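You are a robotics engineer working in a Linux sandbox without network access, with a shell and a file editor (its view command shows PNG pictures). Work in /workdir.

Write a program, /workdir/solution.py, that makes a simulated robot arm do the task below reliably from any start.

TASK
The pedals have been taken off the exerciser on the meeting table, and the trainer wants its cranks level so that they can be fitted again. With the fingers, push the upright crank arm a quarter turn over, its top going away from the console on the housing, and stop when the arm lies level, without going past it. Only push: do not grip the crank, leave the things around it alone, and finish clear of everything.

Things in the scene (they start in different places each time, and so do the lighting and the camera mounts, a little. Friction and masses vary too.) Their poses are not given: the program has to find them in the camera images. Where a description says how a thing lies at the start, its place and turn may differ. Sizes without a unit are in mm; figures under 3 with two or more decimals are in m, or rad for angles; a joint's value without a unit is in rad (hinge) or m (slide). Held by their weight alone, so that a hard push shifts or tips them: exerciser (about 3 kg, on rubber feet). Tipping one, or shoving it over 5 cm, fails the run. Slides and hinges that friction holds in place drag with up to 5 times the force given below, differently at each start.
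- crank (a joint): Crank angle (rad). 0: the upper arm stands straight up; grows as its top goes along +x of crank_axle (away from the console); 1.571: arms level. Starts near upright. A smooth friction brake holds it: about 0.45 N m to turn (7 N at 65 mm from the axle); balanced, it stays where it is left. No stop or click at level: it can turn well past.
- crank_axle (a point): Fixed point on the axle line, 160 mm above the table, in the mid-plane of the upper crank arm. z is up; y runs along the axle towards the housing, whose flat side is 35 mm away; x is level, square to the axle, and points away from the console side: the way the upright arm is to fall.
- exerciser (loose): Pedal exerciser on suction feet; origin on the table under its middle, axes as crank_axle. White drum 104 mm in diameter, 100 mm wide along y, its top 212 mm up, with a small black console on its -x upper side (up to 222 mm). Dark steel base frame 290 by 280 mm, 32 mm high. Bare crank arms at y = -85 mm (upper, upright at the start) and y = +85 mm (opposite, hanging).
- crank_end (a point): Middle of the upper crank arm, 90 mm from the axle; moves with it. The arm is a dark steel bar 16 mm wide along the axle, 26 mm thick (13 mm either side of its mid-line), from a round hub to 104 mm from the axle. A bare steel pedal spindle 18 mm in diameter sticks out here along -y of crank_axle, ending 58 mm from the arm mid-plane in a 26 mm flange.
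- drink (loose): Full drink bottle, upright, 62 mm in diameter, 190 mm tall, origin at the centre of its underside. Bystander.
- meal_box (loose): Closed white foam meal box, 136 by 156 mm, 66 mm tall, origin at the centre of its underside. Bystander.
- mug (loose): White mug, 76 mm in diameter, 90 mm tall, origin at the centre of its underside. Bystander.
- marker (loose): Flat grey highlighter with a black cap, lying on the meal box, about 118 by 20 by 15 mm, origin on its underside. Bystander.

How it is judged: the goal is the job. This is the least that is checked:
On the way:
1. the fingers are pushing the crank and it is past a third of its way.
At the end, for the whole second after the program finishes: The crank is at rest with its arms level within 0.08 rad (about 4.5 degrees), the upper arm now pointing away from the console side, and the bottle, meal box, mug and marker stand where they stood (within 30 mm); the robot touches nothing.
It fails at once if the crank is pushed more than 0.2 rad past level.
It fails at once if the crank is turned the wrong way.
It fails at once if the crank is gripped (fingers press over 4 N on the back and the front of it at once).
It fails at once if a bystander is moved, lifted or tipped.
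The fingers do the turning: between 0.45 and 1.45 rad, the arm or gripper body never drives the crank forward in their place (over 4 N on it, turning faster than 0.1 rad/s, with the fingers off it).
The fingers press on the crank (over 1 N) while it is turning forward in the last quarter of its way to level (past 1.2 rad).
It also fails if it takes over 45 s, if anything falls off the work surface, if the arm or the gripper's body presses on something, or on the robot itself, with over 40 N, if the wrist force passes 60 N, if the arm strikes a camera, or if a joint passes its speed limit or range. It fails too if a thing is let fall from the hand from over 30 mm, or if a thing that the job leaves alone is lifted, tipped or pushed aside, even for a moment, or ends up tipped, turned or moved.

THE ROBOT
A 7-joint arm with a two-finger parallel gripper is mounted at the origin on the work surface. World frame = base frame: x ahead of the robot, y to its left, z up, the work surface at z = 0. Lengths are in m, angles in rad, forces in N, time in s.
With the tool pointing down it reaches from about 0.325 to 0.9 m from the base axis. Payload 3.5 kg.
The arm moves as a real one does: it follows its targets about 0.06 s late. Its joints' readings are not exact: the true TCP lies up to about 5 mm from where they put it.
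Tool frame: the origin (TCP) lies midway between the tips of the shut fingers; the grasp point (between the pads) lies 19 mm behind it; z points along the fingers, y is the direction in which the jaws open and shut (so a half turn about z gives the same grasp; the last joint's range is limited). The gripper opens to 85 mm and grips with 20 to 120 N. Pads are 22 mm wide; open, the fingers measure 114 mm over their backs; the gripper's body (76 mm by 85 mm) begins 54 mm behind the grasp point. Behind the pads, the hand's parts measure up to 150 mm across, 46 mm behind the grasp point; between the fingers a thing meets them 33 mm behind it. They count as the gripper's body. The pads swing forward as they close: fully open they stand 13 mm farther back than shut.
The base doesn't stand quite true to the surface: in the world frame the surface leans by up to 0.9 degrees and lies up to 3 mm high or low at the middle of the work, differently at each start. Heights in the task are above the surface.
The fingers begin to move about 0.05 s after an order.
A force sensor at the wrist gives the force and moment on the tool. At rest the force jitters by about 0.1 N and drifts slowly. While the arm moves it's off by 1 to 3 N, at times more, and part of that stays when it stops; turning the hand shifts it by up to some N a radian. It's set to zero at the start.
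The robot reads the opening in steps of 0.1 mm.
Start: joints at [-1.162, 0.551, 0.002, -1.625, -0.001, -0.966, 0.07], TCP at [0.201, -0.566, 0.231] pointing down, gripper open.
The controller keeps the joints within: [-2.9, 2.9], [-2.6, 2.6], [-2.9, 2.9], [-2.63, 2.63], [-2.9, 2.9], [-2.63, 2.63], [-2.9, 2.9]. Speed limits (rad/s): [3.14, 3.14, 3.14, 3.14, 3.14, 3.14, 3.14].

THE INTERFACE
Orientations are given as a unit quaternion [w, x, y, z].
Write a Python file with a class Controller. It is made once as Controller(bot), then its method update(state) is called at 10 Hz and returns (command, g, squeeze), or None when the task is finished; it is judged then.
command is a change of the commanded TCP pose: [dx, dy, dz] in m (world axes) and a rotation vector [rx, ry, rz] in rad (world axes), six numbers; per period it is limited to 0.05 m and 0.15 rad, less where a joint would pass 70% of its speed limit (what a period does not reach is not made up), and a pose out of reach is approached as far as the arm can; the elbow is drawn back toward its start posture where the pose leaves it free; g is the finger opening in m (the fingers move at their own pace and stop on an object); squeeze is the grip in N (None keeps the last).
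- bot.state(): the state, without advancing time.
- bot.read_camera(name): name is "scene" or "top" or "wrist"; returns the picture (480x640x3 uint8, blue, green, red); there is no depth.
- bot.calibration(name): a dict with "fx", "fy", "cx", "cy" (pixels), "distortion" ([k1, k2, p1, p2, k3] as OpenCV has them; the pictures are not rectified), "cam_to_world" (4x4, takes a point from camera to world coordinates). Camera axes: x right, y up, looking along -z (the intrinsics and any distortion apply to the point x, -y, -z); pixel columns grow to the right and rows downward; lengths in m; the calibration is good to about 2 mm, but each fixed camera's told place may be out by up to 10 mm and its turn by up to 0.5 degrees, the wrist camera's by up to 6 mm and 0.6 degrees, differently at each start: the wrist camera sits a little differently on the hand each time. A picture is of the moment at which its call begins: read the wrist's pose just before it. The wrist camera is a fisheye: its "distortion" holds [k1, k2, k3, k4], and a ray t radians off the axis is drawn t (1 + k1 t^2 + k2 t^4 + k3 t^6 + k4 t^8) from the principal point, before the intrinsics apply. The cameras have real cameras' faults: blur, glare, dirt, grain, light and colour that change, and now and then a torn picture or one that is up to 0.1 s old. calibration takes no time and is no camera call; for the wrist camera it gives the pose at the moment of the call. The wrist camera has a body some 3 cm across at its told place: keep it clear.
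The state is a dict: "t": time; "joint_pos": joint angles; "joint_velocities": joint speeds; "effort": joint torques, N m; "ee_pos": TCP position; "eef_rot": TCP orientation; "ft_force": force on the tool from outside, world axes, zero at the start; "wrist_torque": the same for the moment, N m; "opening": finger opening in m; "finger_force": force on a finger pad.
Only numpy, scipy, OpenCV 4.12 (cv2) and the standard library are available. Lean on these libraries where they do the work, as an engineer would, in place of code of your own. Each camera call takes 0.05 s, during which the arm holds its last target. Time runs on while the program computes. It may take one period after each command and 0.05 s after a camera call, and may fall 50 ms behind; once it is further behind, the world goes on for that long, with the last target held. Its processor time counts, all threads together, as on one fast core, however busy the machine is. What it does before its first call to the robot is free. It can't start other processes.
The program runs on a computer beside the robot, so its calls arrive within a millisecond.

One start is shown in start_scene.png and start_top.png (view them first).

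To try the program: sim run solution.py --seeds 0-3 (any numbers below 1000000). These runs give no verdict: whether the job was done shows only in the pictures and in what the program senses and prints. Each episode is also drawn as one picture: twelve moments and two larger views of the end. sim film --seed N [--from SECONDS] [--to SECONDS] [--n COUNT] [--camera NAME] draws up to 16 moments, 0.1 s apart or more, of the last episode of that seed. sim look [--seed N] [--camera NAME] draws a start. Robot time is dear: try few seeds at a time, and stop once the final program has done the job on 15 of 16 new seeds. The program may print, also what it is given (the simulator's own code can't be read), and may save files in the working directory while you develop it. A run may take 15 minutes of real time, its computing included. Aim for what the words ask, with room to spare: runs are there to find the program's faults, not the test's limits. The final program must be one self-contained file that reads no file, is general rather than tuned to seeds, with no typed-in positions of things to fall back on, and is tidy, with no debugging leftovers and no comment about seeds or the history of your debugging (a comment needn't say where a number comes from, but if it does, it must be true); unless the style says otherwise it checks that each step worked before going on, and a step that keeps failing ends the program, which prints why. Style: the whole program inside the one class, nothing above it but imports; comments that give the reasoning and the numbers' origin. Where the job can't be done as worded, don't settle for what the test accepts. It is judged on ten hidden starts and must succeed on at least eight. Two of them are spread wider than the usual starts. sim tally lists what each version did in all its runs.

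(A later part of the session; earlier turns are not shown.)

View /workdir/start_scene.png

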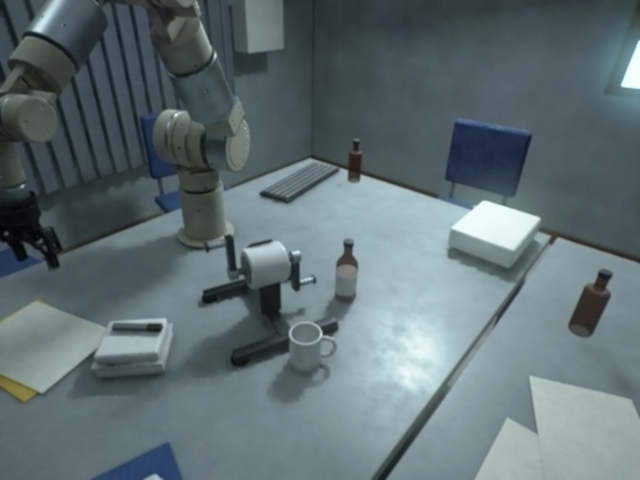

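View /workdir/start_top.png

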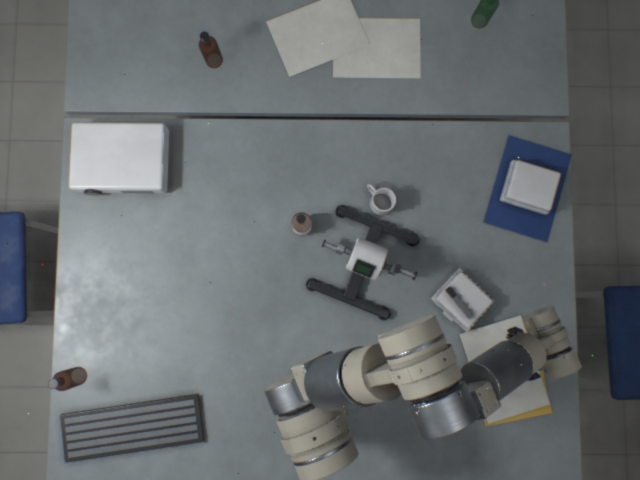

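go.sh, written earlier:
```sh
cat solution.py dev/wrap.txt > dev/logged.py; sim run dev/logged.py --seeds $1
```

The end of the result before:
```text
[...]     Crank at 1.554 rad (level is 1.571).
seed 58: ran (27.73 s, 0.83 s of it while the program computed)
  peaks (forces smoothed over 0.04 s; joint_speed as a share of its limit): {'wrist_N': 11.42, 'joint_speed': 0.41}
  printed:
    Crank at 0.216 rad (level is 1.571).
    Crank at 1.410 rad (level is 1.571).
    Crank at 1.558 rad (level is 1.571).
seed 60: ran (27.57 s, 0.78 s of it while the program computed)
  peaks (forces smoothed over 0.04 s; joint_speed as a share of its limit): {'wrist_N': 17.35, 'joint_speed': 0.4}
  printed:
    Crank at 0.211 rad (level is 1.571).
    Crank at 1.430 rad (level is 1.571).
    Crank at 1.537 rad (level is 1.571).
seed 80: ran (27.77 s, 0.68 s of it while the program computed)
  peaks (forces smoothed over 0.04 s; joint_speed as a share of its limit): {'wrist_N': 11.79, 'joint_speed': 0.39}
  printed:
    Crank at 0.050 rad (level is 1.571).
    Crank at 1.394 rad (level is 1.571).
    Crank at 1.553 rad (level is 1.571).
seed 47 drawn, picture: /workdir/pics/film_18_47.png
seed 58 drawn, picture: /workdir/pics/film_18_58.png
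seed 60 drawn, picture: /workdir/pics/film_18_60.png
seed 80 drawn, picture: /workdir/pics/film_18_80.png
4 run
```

```bash
cd /workdir; python3 -c "
import cv2,numpy as np
I=[cv2.resize(cv2.imread(f'pics/film_18_{i}.png'),None,fx=.8,fy=.8,interpolation=cv2.INTER_AREA) for i in (47,58,60,80)]
cv2.imwrite('m.png',np.vstack([np.hstack(I[:2]),np.hstack(I[2:])]))"
```

View /workdir/m.png

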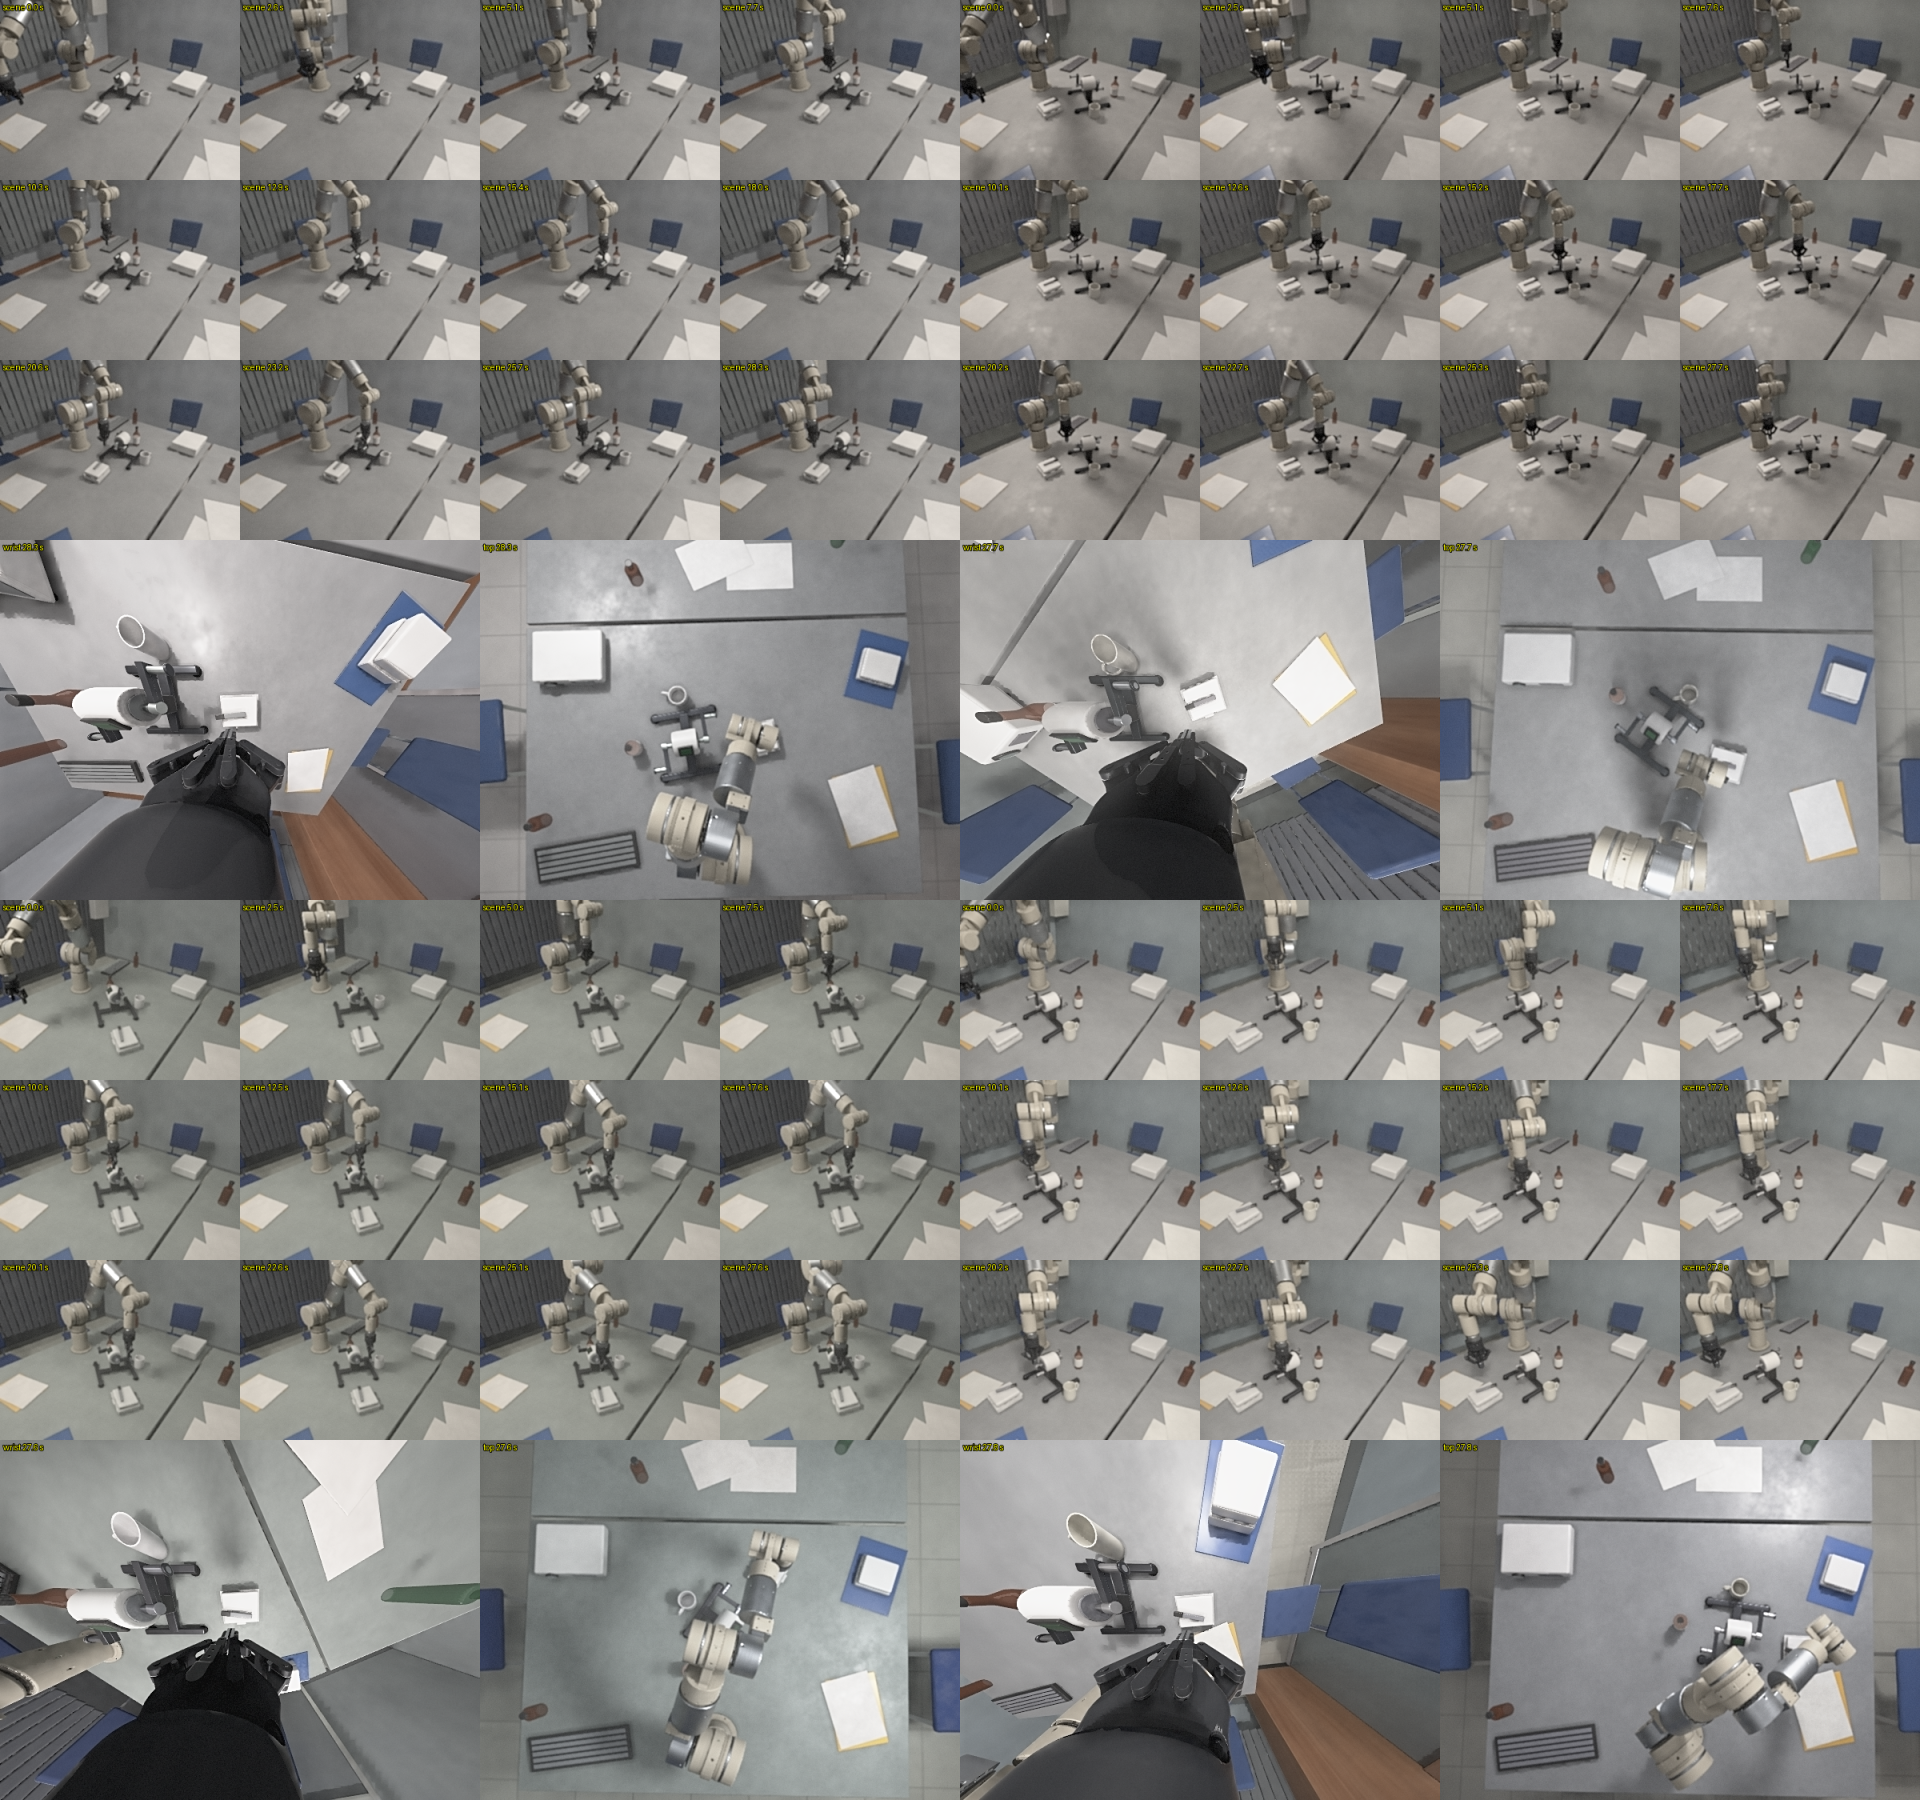

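```bash
cd /workdir; sim run solution.py --seeds 5001-5006 | grep -v drawn
```

```text
seed 5001: ran (29.1 s, 0.7 s of it while the program computed)
  peaks (forces smoothed over 0.04 s; joint_speed as a share of its limit): {'wrist_N': 19.1, 'joint_speed': 0.39}
  printed:
    Crank at 0.163 rad (level is 1.571).
    Crank at 1.444 rad (level is 1.571).
    Crank at 1.548 rad (level is 1.571).
seed 5002: ran (30.04 s, 0.74 s of it while the program computed)
  peaks (forces smoothed over 0.04 s; joint_speed as a share of its limit): {'wrist_N': 17.78, 'joint_speed': 0.41}
  printed:
    Crank at -0.112 rad (level is 1.571).
    Crank at 1.450 rad (level is 1.571).
    Crank at 1.550 rad (level is 1.571).
seed 5003: ran (29.1 s, 1.0 s of it while the program computed)
  peaks (forces smoothed over 0.04 s; joint_speed as a share of its limit): {'wrist_N': 16.83, 'joint_speed': 0.41}
  printed:
    Crank at -0.041 rad (level is 1.571).
    Crank at 1.416 rad (level is 1.571).
    Crank at 1.546 rad (level is 1.571).
seed 5004: ran (30.29 s, 0.99 s of it while the program computed)
  peaks (forces smoothed over 0.04 s; joint_speed as a share of its limit): {'wrist_N': 22.52, 'joint_speed': 0.41}
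  printed:
    Crank at -0.266 rad (level is 1.571).
    Crank at 1.394 rad (level is 1.571).
    Crank at 1.551 rad (level is 1.571).
seed 5005: ran (27.9 s, 0.5 s of it while the program computed)
  peaks (forces smoothed over 0.04 s; joint_speed as a share of its limit): {'wrist_N': 17.0, 'joint_speed': 0.39}
  printed:
    Crank at 0.253 rad (level is 1.571).
    Crank at 1.411 rad (level is 1.571).
    Crank at 1.548 rad (level is 1.571).
seed 5006: ran (29.69 s, 0.69 s of it while the program computed)
  peaks (forces smoothed over 0.04 s; joint_speed as a share of its limit): {'wrist_N': 17.07, 'joint_speed': 0.4}
  printed:
    Crank at -0.015 rad (level is 1.571).
    Crank at 1.427 rad (level is 1.571).
    Crank at 1.555 rad (level is 1.571).
6 run
```

```bash
cd /workdir; sim run solution.py --seeds 5007-5012 | grep -v drawn; sim tally solution.py; python3 -c "
import cv2,numpy as np,glob
T=[]
for i in range(5001,5013):
    I=cv2.imread(glob.glob(f'pics/film_*_{i}.png')[0])
    a,b=I[40:200,50:250],I[490:650,950:1150]
    T.append(np.hstack([np.vstack([a,b]),cv2.resize(I[750:990,40:340],(400,320),interpolation=cv2.INTER_CUBIC)]))
cv2.imwrite('m.png',np.vstack([np.hstack(T[i:i+3]) for i in range(0,12,3)]))"
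```

View /workdir/m.png

```text
seed 5007: ran (28.65 s, 0.75 s of it while the program computed)
  peaks (forces smoothed over 0.04 s; joint_speed as a share of its limit): {'wrist_N': 18.46, 'joint_speed': 0.39}
  printed:
    Crank at 0.071 rad (level is 1.571).
    Crank at 1.427 rad (level is 1.571).
    Crank at 1.556 rad (level is 1.571).
seed 5008: stopped at 16.41 s: the arm or the gripper's body pressed on something with over 40 N (gripper body on crank_c2) (16.41 s, 0.79 s of it while the program computed)
  peaks (forces smoothed over 0.04 s; joint_speed as a share of its limit): {'wrist_N': 48.95, 'joint_speed': 0.39}
  printed:
    Crank at -0.301 rad (level is 1.571).
seed 5009: ran (29.57 s, 0.87 s of it while the program computed)
  peaks (forces smoothed over 0.04 s; joint_speed as a share of its limit): {'wrist_N': 18.81, 'joint_speed': 0.43}
  printed:
    Crank at -0.064 rad (level is 1.571).
    Crank at 1.424 rad (level is 1.571).
    Crank at 1.554 rad (level is 1.571).
seed 5010: ran (29.86 s, 0.86 s of it while the program computed)
  peaks (forces smoothed over 0.04 s; joint_speed as a share of its limit): {'wrist_N': 21.78, 'joint_speed': 0.41}
  printed:
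    Crank at -0.174 rad (level is 1.571).
    Crank at 1.427 rad (level is 1.571).
    Crank at 1.552 rad (level is 1.571).
seed 5011: ran (28.07 s, 0.67 s of it while the program computed)
  peaks (forces smoothed over 0.04 s; joint_speed as a share of its limit): {'wrist_N': 16.61, 'joint_speed': 0.39}
  printed:
    Crank at 0.302 rad (level is 1.571).
    Crank at 1.420 rad (level is 1.571).
    Crank at 1.551 rad (level is 1.571).
seed 5012: ran (29.87 s, 0.78 s of it while the program computed)
  peaks (forces smoothed over 0.04 s; joint_speed as a share of its limit): {'wrist_N': 17.65, 'joint_speed': 0.41}
  printed:
    Crank at -0.035 rad (level is 1.571).
    Crank at 1.449 rad (level is 1.571).
    Crank at 1.556 rad (level is 1.571).
6 run
version 1, dev/dump.py: 1 runs, on seeds 0; peak wrist force 0 N, highest fall 0 mm, largest shift of a thing to be left alone 0 mm
version 2, dev/collect.py: 1 runs, on seeds 0; peak wrist force 1 N, highest fall 0 mm, largest shift of a thing to be left alone 0 mm
version 3, dev/logged.py: 3 runs, on seeds 0-2; peak wrist force 21 N, highest fall 0 mm, largest shift of a thing to be left alone 0 mm
version 4, dev/logged.py: 4 runs, on seeds 9,11,22-23; peak wrist force 2 N, highest fall 0 mm, largest shift of a thing to be left alone 0 mm
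version 5, dev/logged.py: 4 runs, on seeds 9,11,22-23; peak wrist force 23 N, highest fall 0 mm, largest shift of a thing to be left alone 0 mm
version 6, dev/faulty.py: 1 runs, on seeds 10; peak wrist force 17 N, highest fall 0 mm, largest shift of a thing to be left alone 0 mm
version 7, solution.py as it stands: 16 runs, on seeds 47,58,60,80,5001-5012; peak wrist force 49 N, highest fall 0 mm, largest shift of a thing to be left alone 87 mm
```

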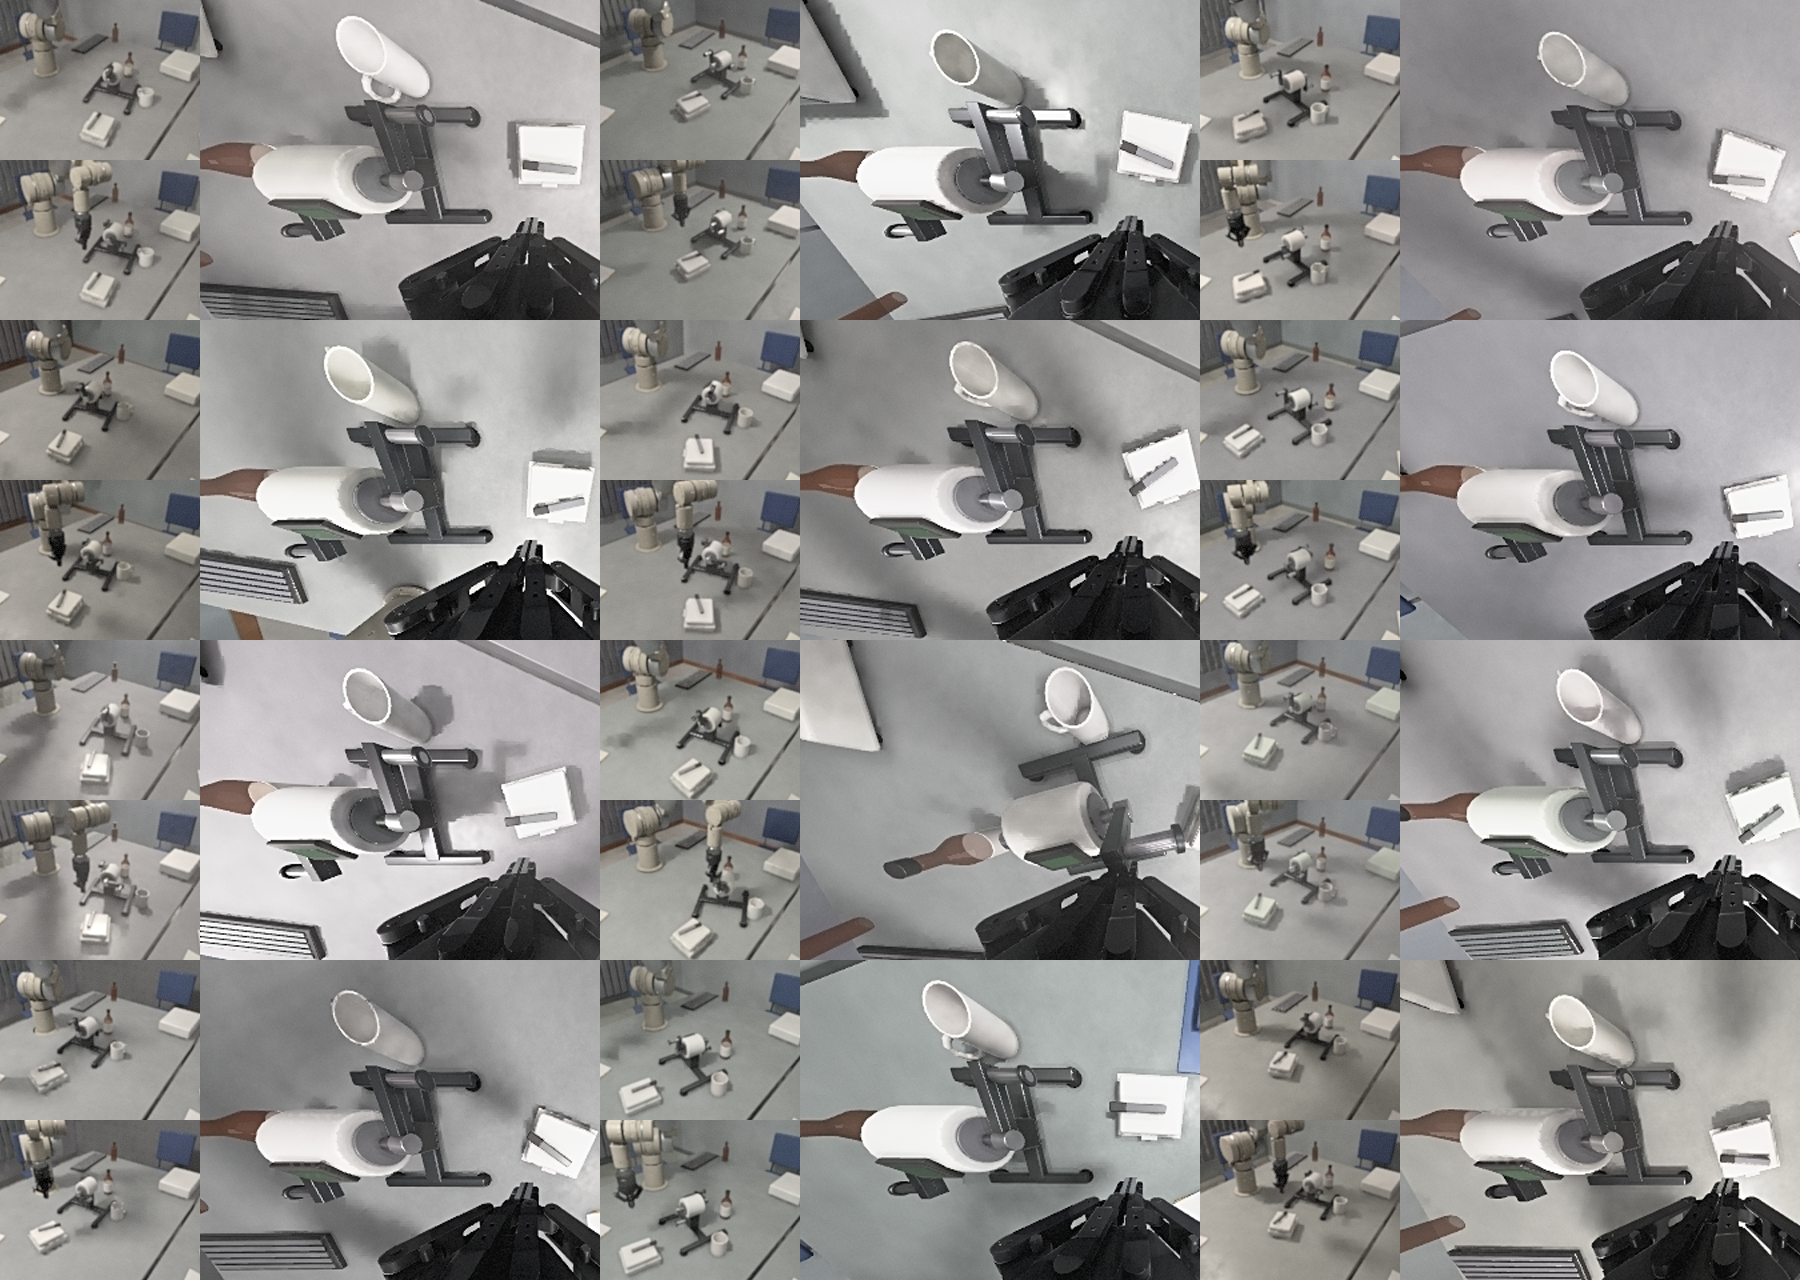

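```bash
cd /workdir; sim film --seed 5008 --from 11.5 --to 16.4 --n 12 --camera wrist
python3 - <<'E'
w=open('dev/wrap.txt').read()
w=w.replace("        if r is None:\n","""        if names[-1:] == ['push'] and VERBOSE:
            L = s.script.gi_yieldfrom.gi_yieldfrom.gi_frame.f_locals
            if L['reached'] < 0.9 and L['start'] < 1: print('   %.1f cmd %.3f a %.3f lever %.1f F' % (st['t'], L['angle'], L['reached'], 1e3 * L['lever']), L['force'].round(1), 'fw %.1f in %.1f' % (L['forward'], L['inward']), (1e3 * s.from_world(st['ee_pos'])).round(1))
        if r is None:
""").replace("_Base = Controller","_Base = Controller\nVERBOSE = True")
open('dev/wrap.txt','w').write(w)
E
cp pics/$(ls -t pics | head -1) f.png; sh dev/go.sh 5008
```

View /workdir/f.png

```text
picture: /workdir/pics/part_0_5008.png
seed 5008: stopped at 16.01 s: the arm or the gripper's body pressed on something with over 40 N (gripper body on crank_c2) (16.01 s, 0.4 s of it while the program computed)
  peaks (forces smoothed over 0.04 s; joint_speed as a share of its limit): {'wrist_N': 48.43, 'joint_speed': 0.39}
  printed:
      t 4.2 n 1 True [ 0.5911 -0.0166 -0.0019 -0.0029 -0.0035  0.2311 -0.3001  0.      0.0002 -0.0008 -0.0026 -0.0012 -0.0004]
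      t 8.9 n 3 True [ 0.5882 -0.0181 -0.0016 -0.0044 -0.0062  0.2388 -0.2994  0.0037  0.0035  0.0003 -0.002  -0.003  -0.0082]
    Crank at -0.299 rad (level is 1.571).
       10.7 cmd -0.426 a -0.455 lever 96.0 F [0. 0. 0.] fw 0.0 in 0.0 [-66.  -85.5 242.8]
       10.8 cmd -0.396 a -0.448 lever 96.0 F [ 0.8 -0.   0.5] fw 0.9 in -0.1 [-65.4 -85.6 243.2]
       10.9 cmd -0.366 a -0.409 lever 96.0 F [-0.3 -0.3 -0.2] fw -0.3 in 0.1 [-62.1 -85.6 245. ]
       11.0 cmd -0.336 a -0.381 lever 96.0 F [ 0.1 -0.5  0.3] fw 0.2 in -0.2 [-59.6 -85.5 246.4]
       11.1 cmd -0.306 a -0.354 lever 95.4 F [0.4 0.3 0.1] fw 0.4 in 0.0 [-57.3 -85.5 247.7]
       11.2 cmd -0.276 a -0.324 lever 94.9 F [ 0.2  0.4 -0.3] fw 0.1 in 0.4 [-54.6 -85.6 248.9]
       11.3 cmd -0.246 a -0.307 lever 94.2 F [3.2 0.3 0.1] fw 3.1 in 0.9 [-53.  -85.5 249.3]
       11.4 cmd -0.216 a -0.304 lever 93.5 F [ 8.7  0.2 -0.5] fw 8.2 in 3.1 [-52.7 -85.5 249.4]
       11.5 cmd -0.186 a -0.293 lever 92.7 F [10.8  0.5  0. ] fw 10.4 in 3.1 [-51.6 -85.6 249.4]
       11.6 cmd -0.156 a -0.253 lever 91.8 F [7.4 1.2 2.4] fw 7.8 in -0.5 [-47.6 -85.8 249.5]
       11.7 cmd -0.126 a -0.225 lever 91.4 F [8.5 1.3 2.3] fw 8.8 in -0.3 [-44.9 -85.7 249.5]
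       11.8 cmd -0.096 a -0.201 lever 91.0 F [9.2 0.5 1.9] fw 9.4 in -0.0 [-42.5 -85.8 249.6]
       11.9 cmd -0.066 a -0.167 lever 90.6 F [7.2 1.9 4.5] fw 7.8 in -3.2 [-39.3 -85.7 249.7]
       12.0 cmd -0.036 a -0.137 lever 90.1 F [7.4 0.9 5.1] fw 8.0 in -4.1 [-36.5 -85.6 249.8]
       12.1 cmd -0.006 a -0.111 lever 89.6 F [7.7 0.8 3.7] fw 8.1 in -2.8 [-34.  -85.5 249.8]
       12.2 cmd 0.024 a -0.084 lever 89.1 F [8.4 0.8 3.2] fw 8.7 in -2.5 [-31.6 -85.5 249.8]
       12.3 cmd 0.054 a -0.053 lever 88.6 F [8.1 0.5 3.2] fw 8.3 in -2.8 [-28.8 -85.5 249.7]
       12.4 cmd 0.084 a -0.025 lever 88.2 F [8.9 0.7 2.1] fw 8.9 in -1.8 [-26.2 -85.6 249.7]
       12.5 cmd 0.114 a 0.003 lever 87.8 F [9.5 0.8 0.8] fw 9.5 in -0.9 [-23.7 -85.6 249.6]
       12.6 cmd 0.144 a 0.031 lever 87.4 F [ 9.8  0.5 -0.7] fw 9.8 in 0.4 [-21.2 -85.7 249.6]
       12.7 cmd 0.174 a 0.059 lever 87.1 F [10.9  0.3 -3. ] fw 11.0 in 2.4 [-18.8 -85.8 249.5]
       12.8 cmd 0.204 a 0.086 lever 86.8 F [11.6  0.3 -4.8] fw 12.0 in 3.8 [-16.4 -86.  249.4]
       12.9 cmd 0.234 a 0.113 lever 86.5 F [11.9  0.  -6.5] fw 12.5 in 5.1 [-13.9 -86.2 249.3]
       13.0 cmd 0.264 a 0.139 lever 86.3 F [12.9  0.  -8.7] fw 13.9 in 6.8 [-11.6 -86.4 249.1]
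       13.1 cmd 0.294 a 0.165 lever 86.2 F [ 13.4  -0.8 -11. ] fw 15.0 in 8.6 [ -9.3 -86.7 249. ]
       13.2 cmd 0.324 a 0.191 lever 86.0 F [ 14.3  -1.  -13.5] fw 16.6 in 10.5 [ -7.  -87.  248.9]
       13.3 cmd 0.354 a 0.219 lever 85.9 F [ 13.7  -0.6 -12.4] fw 16.0 in 9.1 [ -4.6 -87.3 248.4]
       13.4 cmd 0.384 a 0.248 lever 85.6 F [ 14.6  -0.  -12. ] fw 17.1 in 8.0 [ -2.1 -87.5 247.9]
       13.5 cmd 0.414 a 0.278 lever 85.4 F [ 14.4  -0.2 -12.9] fw 17.4 in 8.5 [  0.4 -87.7 247.2]
       13.6 cmd 0.444 a 0.307 lever 85.2 F [ 13.8   0.  -12.7] fw 17.0 in 7.9 [  2.8 -87.8 246.4]
       13.7 cmd 0.474 a 0.337 lever 85.1 F [ 14.2   0.3 -13.6] fw 17.9 in 8.1 [  5.2 -87.9 245.6]
       13.8 cmd 0.504 a 0.367 lever 84.9 F [ 14.3   1.1 -12.4] fw 17.8 in 6.4 [  7.7 -87.9 244.7]
       13.9 cmd 0.534 a 0.398 lever 84.6 F [ 14.1   0.6 -12.2] fw 17.7 in 5.8 [ 10.  -87.9 243.7]
       14.0 cmd 0.564 a 0.428 lever 84.5 F [ 13.7   0.5 -13.5] fw 18.1 in 6.6 [ 12.4 -87.9 242.6]
       14.1 cmd 0.594 a 0.458 lever 84.3 F [ 13.8   0.1 -13. ] fw 18.1 in 5.6 [ 14.7 -88.  241.4]
       14.2 cmd 0.624 a 0.489 lever 84.1 F [ 13.7   0.1 -12.4] fw 18.0 in 4.5 [ 17.  -88.  240.2]
       14.3 cmd 0.654 a 0.520 lever 83.9 F [ 14.    0.6 -13. ] fw 18.7 in 4.3 [ 19.2 -88.  239. ]
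       14.4 cmd 0.684 a 0.551 lever 83.7 F [ 13.9   0.7 -12.8] fw 18.6 in 3.7 [ 21.4 -88.  237.6]
       14.5 cmd 0.714 a 0.581 lever 83.5 F [ 14.    0.5 -12.7] fw 18.7 in 2.9 [ 23.5 -88.  236.2]
       14.6 cmd 0.744 a 0.612 lever 83.3 F [ 14.1   0.3 -12.5] fw 18.8 in 2.2 [ 25.6 -88.  234.8]
       14.7 cmd 0.774 a 0.641 lever 83.1 F [ 14.2   0.6 -12.8] fw 19.0 in 1.7 [ 27.5 -88.  233.3]
       14.8 cmd 0.804 a 0.671 lever 82.9 F [ 14.3   0.6 -12.5] fw 19.0 in 0.9 [ 29.3 -88.  231.7]
       14.9 cmd 0.834 a 0.700 lever 82.7 F [ 14.5   0.8 -12.6] fw 19.2 in 0.3 [ 31.  -88.  230.1]
       15.0 cmd 0.864 a 0.731 lever 82.5 F [ 14.3   0.8 -12.9] fw 19.2 in 0.1 [ 32.9 -88.1 228.4]
       15.1 cmd 0.894 a 0.763 lever 82.4 F [ 14.3   1.1 -12.7] fw 19.1 in -0.7 [ 34.8 -88.1 226.7]
       15.2 cmd 0.924 a 0.794 lever 82.2 F [ 14.2   1.  -12.3] fw 18.7 in -1.5 [ 36.6 -88.1 225. ]
       15.3 cmd 0.954 a 0.826 lever 82.0 F [ 13.8   1.1 -12.5] fw 18.6 in -1.7 [ 38.3 -88.2 223.1]
       15.4 cmd 0.984 a 0.857 lever 82.0 F [ 14.    1.2 -12.2] fw 18.4 in -2.6 [ 40.  -88.3 221.3]
       15.5 cmd 1.014 a 0.889 lever 82.0 F [ 14.1   1.  -13. ] fw 19.0 in -2.8 [ 41.6 -88.3 219.5]
seed 5008 drawn, picture: /workdir/pics/film_31_5008.png
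1 run
```

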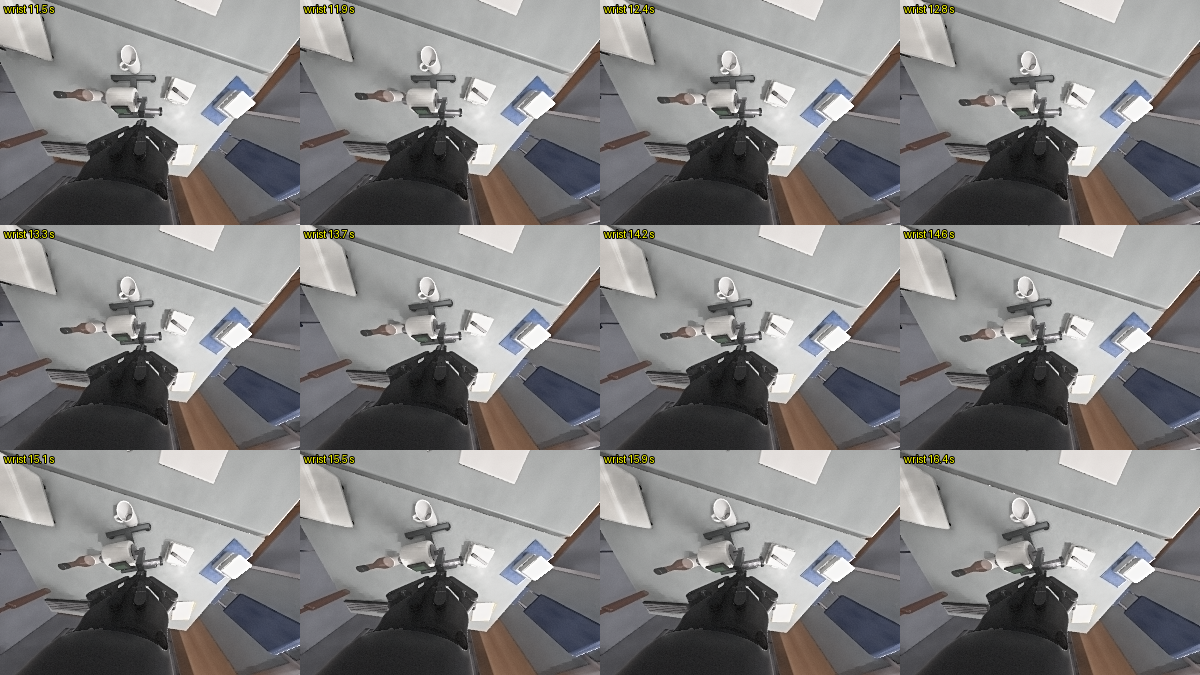

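```bash
cd /workdir; cat > dev/slide.py <<'E'
import numpy as np
from scipy.optimize import linprog, least_squares
feet=np.array([[130,122],[130,-122],[-130,122],[-130,-122]])/1e3
def need_mu(F,P,m=3.0):
    "least foot friction that holds force F (on the exerciser) at P"
    W=m*9.81; M=np.cross(P,F); A=np.array([np.ones(4),feet[:,1],-feet[:,0]]); b=np.array([W-F[2],-M[0],-M[1]])
    act=np.ones(4,bool)
    for _ in range(3):
        N=np.zeros(4); N[act]=np.linalg.pinv(A[:,act])@b
        if N.min()>=-1e-9: break
        act[N.argmin()]=False
    if N.min()<-1e-6 or abs(A@N-b).max()>1e-6: return 9.
    ang=np.linspace(0,2*np.pi,24,endpoint=False); Au=[]
    for i in range(4):
        for a in ang:
            r=np.zeros(9); r[2*i:2*i+2]=np.cos(a),np.sin(a); r[8]=-N[i]; Au.append(r)
    Ae=np.zeros((3,9)); Ae[0,0:8:2]=1; Ae[1,1:8:2]=1; Ae[2,0:8:2]=-feet[:,1]; Ae[2,1:8:2]=feet[:,0]
    s=linprog(np.eye(9)[8],Au,np.zeros(len(Au)),Ae,[F[0],F[1],M[2]],bounds=(None,None)); return s.x[8] if s.success else 9.
def pt(th,r,o): return np.array([r*np.sin(th)+o*np.cos(th),-.085,.16+r*np.cos(th)-o*np.sin(th)])
if __name__=='__main__':
    D=[(10.8,.5,0),(7.4,1.2,2.4),(9.2,.5,1.9),(7.3,1.4,4.8),(8.4,.8,3.2),(9.8,.5,-.7),(11.9,0,-6.5),(14.3,-1,-13.5),(14,.3,-12.7)]
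    for m in (2.4,3,3.6): print(m,[round(float(need_mu(np.array(f),pt(-.3,.104,-.013),m)),2) for f in D])
    T=1.1
    for th in (-.45,-.3,-.15,0,.15,.3):
        print('theta',th)
        for name,P in (('rear',pt(th,.104 if th<0 else .096,-.013)),('top',pt(th,.104,.013 if th<=0 else 0.0))):
            for k in (0,.3,.6):
                row=[]
                for Fd in (0,8,15,25,35):
                    Fx=(T-Fd*P[0])/(P[2]-.16); row.append('%.2f(%4.1f)'%(need_mu(np.array([Fx,k*Fx,-Fd]),P),Fx))
                print('  ',name.ljust(4),'side',k,*row)
E
python3 dev/slide.py
```

```text
2.4 [0.72, 0.48, 0.67, 0.67, 0.68, 0.57, 0.51, 0.46, 0.45]
3 [0.5, 0.34, 0.46, 0.39, 0.44, 0.42, 0.4, 0.39, 0.38]
3.6 [0.39, 0.27, 0.35, 0.3, 0.33, 0.33, 0.33, 0.34, 0.33]
theta -0.45
   rear side 0 0.63(12.5) 0.64(17.7) 0.64(22.2) 0.63(28.7) 0.63(35.2)
   rear side 0.3 0.56(12.5) 0.56(17.7) 0.57(22.2) 0.59(28.7) 0.60(35.2)
   rear side 0.6 0.55(12.5) 0.58(17.7) 0.61(22.2) 0.63(28.7) 0.65(35.2)
   top  side 0 0.54(11.1) 0.46(13.8) 0.43(16.1) 0.40(19.5) 0.38(22.9)
   top  side 0.3 0.48(11.1) 0.43(13.8) 0.41(16.1) 0.39(19.5) 0.38(22.9)
   top  side 0.6 0.50(11.1) 0.46(13.8) 0.45(16.1) 0.43(19.5) 0.42(22.9)
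theta -0.3
   rear side 0 0.56(11.5) 0.52(15.1) 0.50(18.3) 0.48(22.8) 0.47(27.3)
   rear side 0.3 0.50(11.5) 0.47(15.1) 0.47(18.3) 0.46(22.8) 0.46(27.3)
   rear side 0.6 0.51(11.5) 0.50(15.1) 0.50(18.3) 0.50(22.8) 0.51(27.3)
   top  side 0 0.51(10.7) 0.39(12.1) 0.34(13.3) 0.30(15.1) 0.27(16.9)
   top  side 0.3 0.46(10.7) 0.38(12.1) 0.34(13.3) 0.30(15.1) 0.28(16.9)
   top  side 0.6 0.49(10.7) 0.41(12.1) 0.37(13.3) 0.34(15.1) 0.31(16.9)
theta -0.15
   rear side 0 0.53(10.9) 0.44(13.2) 0.39(15.1) 0.36(17.9) 0.34(20.8)
   rear side 0.3 0.47(10.9) 0.41(13.2) 0.38(15.1) 0.36(17.9) 0.35(20.8)
   rear side 0.6 0.49(10.9) 0.44(13.2) 0.42(15.1) 0.40(17.9) 0.38(20.8)
   top  side 0 0.50(10.5) 0.34(10.7) 0.27(10.9) 0.22(11.1) 0.18(11.4)
   top  side 0.3 0.47(10.5) 0.34(10.7) 0.28(10.9) 0.22(11.1) 0.19(11.4)
   top  side 0.6 0.50(10.5) 0.37(10.7) 0.31(10.9) 0.25(11.1) 0.21(11.4)
theta 0
   rear side 0 0.56(11.5) 0.41(12.5) 0.34(13.5) 0.29(14.8) 0.26(16.2)
   rear side 0.3 0.52(11.5) 0.39(12.5) 0.34(13.5) 0.30(14.8) 0.27(16.2)
   rear side 0.6 0.54(11.5) 0.43(12.5) 0.38(13.5) 0.33(14.8) 0.30(16.2)
   top  side 0 0.51(10.6) 0.30( 9.6) 0.21( 8.7) 0.14( 7.5) 0.10( 6.2)
   top  side 0.3 0.49(10.6) 0.30( 9.6) 0.22( 8.7) 0.15( 7.5) 0.10( 6.2)
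   top  side 0.6 0.52(10.6) 0.33( 9.6) 0.25( 8.7) 0.17( 7.5) 0.12( 6.2)
theta 0.15
   rear side 0 0.55(11.4) 0.36(11.2) 0.28(11.1) 0.21(11.0) 0.17(10.8)
   rear side 0.3 0.53(11.4) 0.35(11.2) 0.28(11.1) 0.22(11.0) 0.18(10.8)
   rear side 0.6 0.55(11.4) 0.39(11.2) 0.31(11.1) 0.25(11.0) 0.20(10.8)
   top  side 0 0.51(10.7) 0.30( 9.5) 0.21( 8.4) 0.13( 6.9) 0.09( 5.4)
   top  side 0.3 0.50(10.7) 0.30( 9.5) 0.21( 8.4) 0.14( 6.9) 0.09( 5.4)
   top  side 0.6 0.53(10.7) 0.33( 9.5) 0.24( 8.4) 0.16( 6.9) 0.10( 5.4)
theta 0.3
   rear side 0 0.56(11.5) 0.32(10.2) 0.22( 9.0) 0.14( 7.3) 0.09( 5.7)
   rear side 0.3 0.55(11.5) 0.32(10.2) 0.23( 9.0) 0.15( 7.3) 0.10( 5.7)
   rear side 0.6 0.59(11.5) 0.36(10.2) 0.26( 9.0) 0.16( 7.3) 0.11( 5.7)
   top  side 0 0.54(11.1) 0.26( 8.6) 0.16( 6.4) 0.06( 3.3) 0.00( 0.2)
   top  side 0.3 0.53(11.1) 0.27( 8.6) 0.16( 6.4) 0.07( 3.3) 0.00( 0.2)
   top  side 0.6 0.58(11.1) 0.30( 8.6) 0.18( 6.4) 0.08( 3.3) 0.00( 0.2)
```

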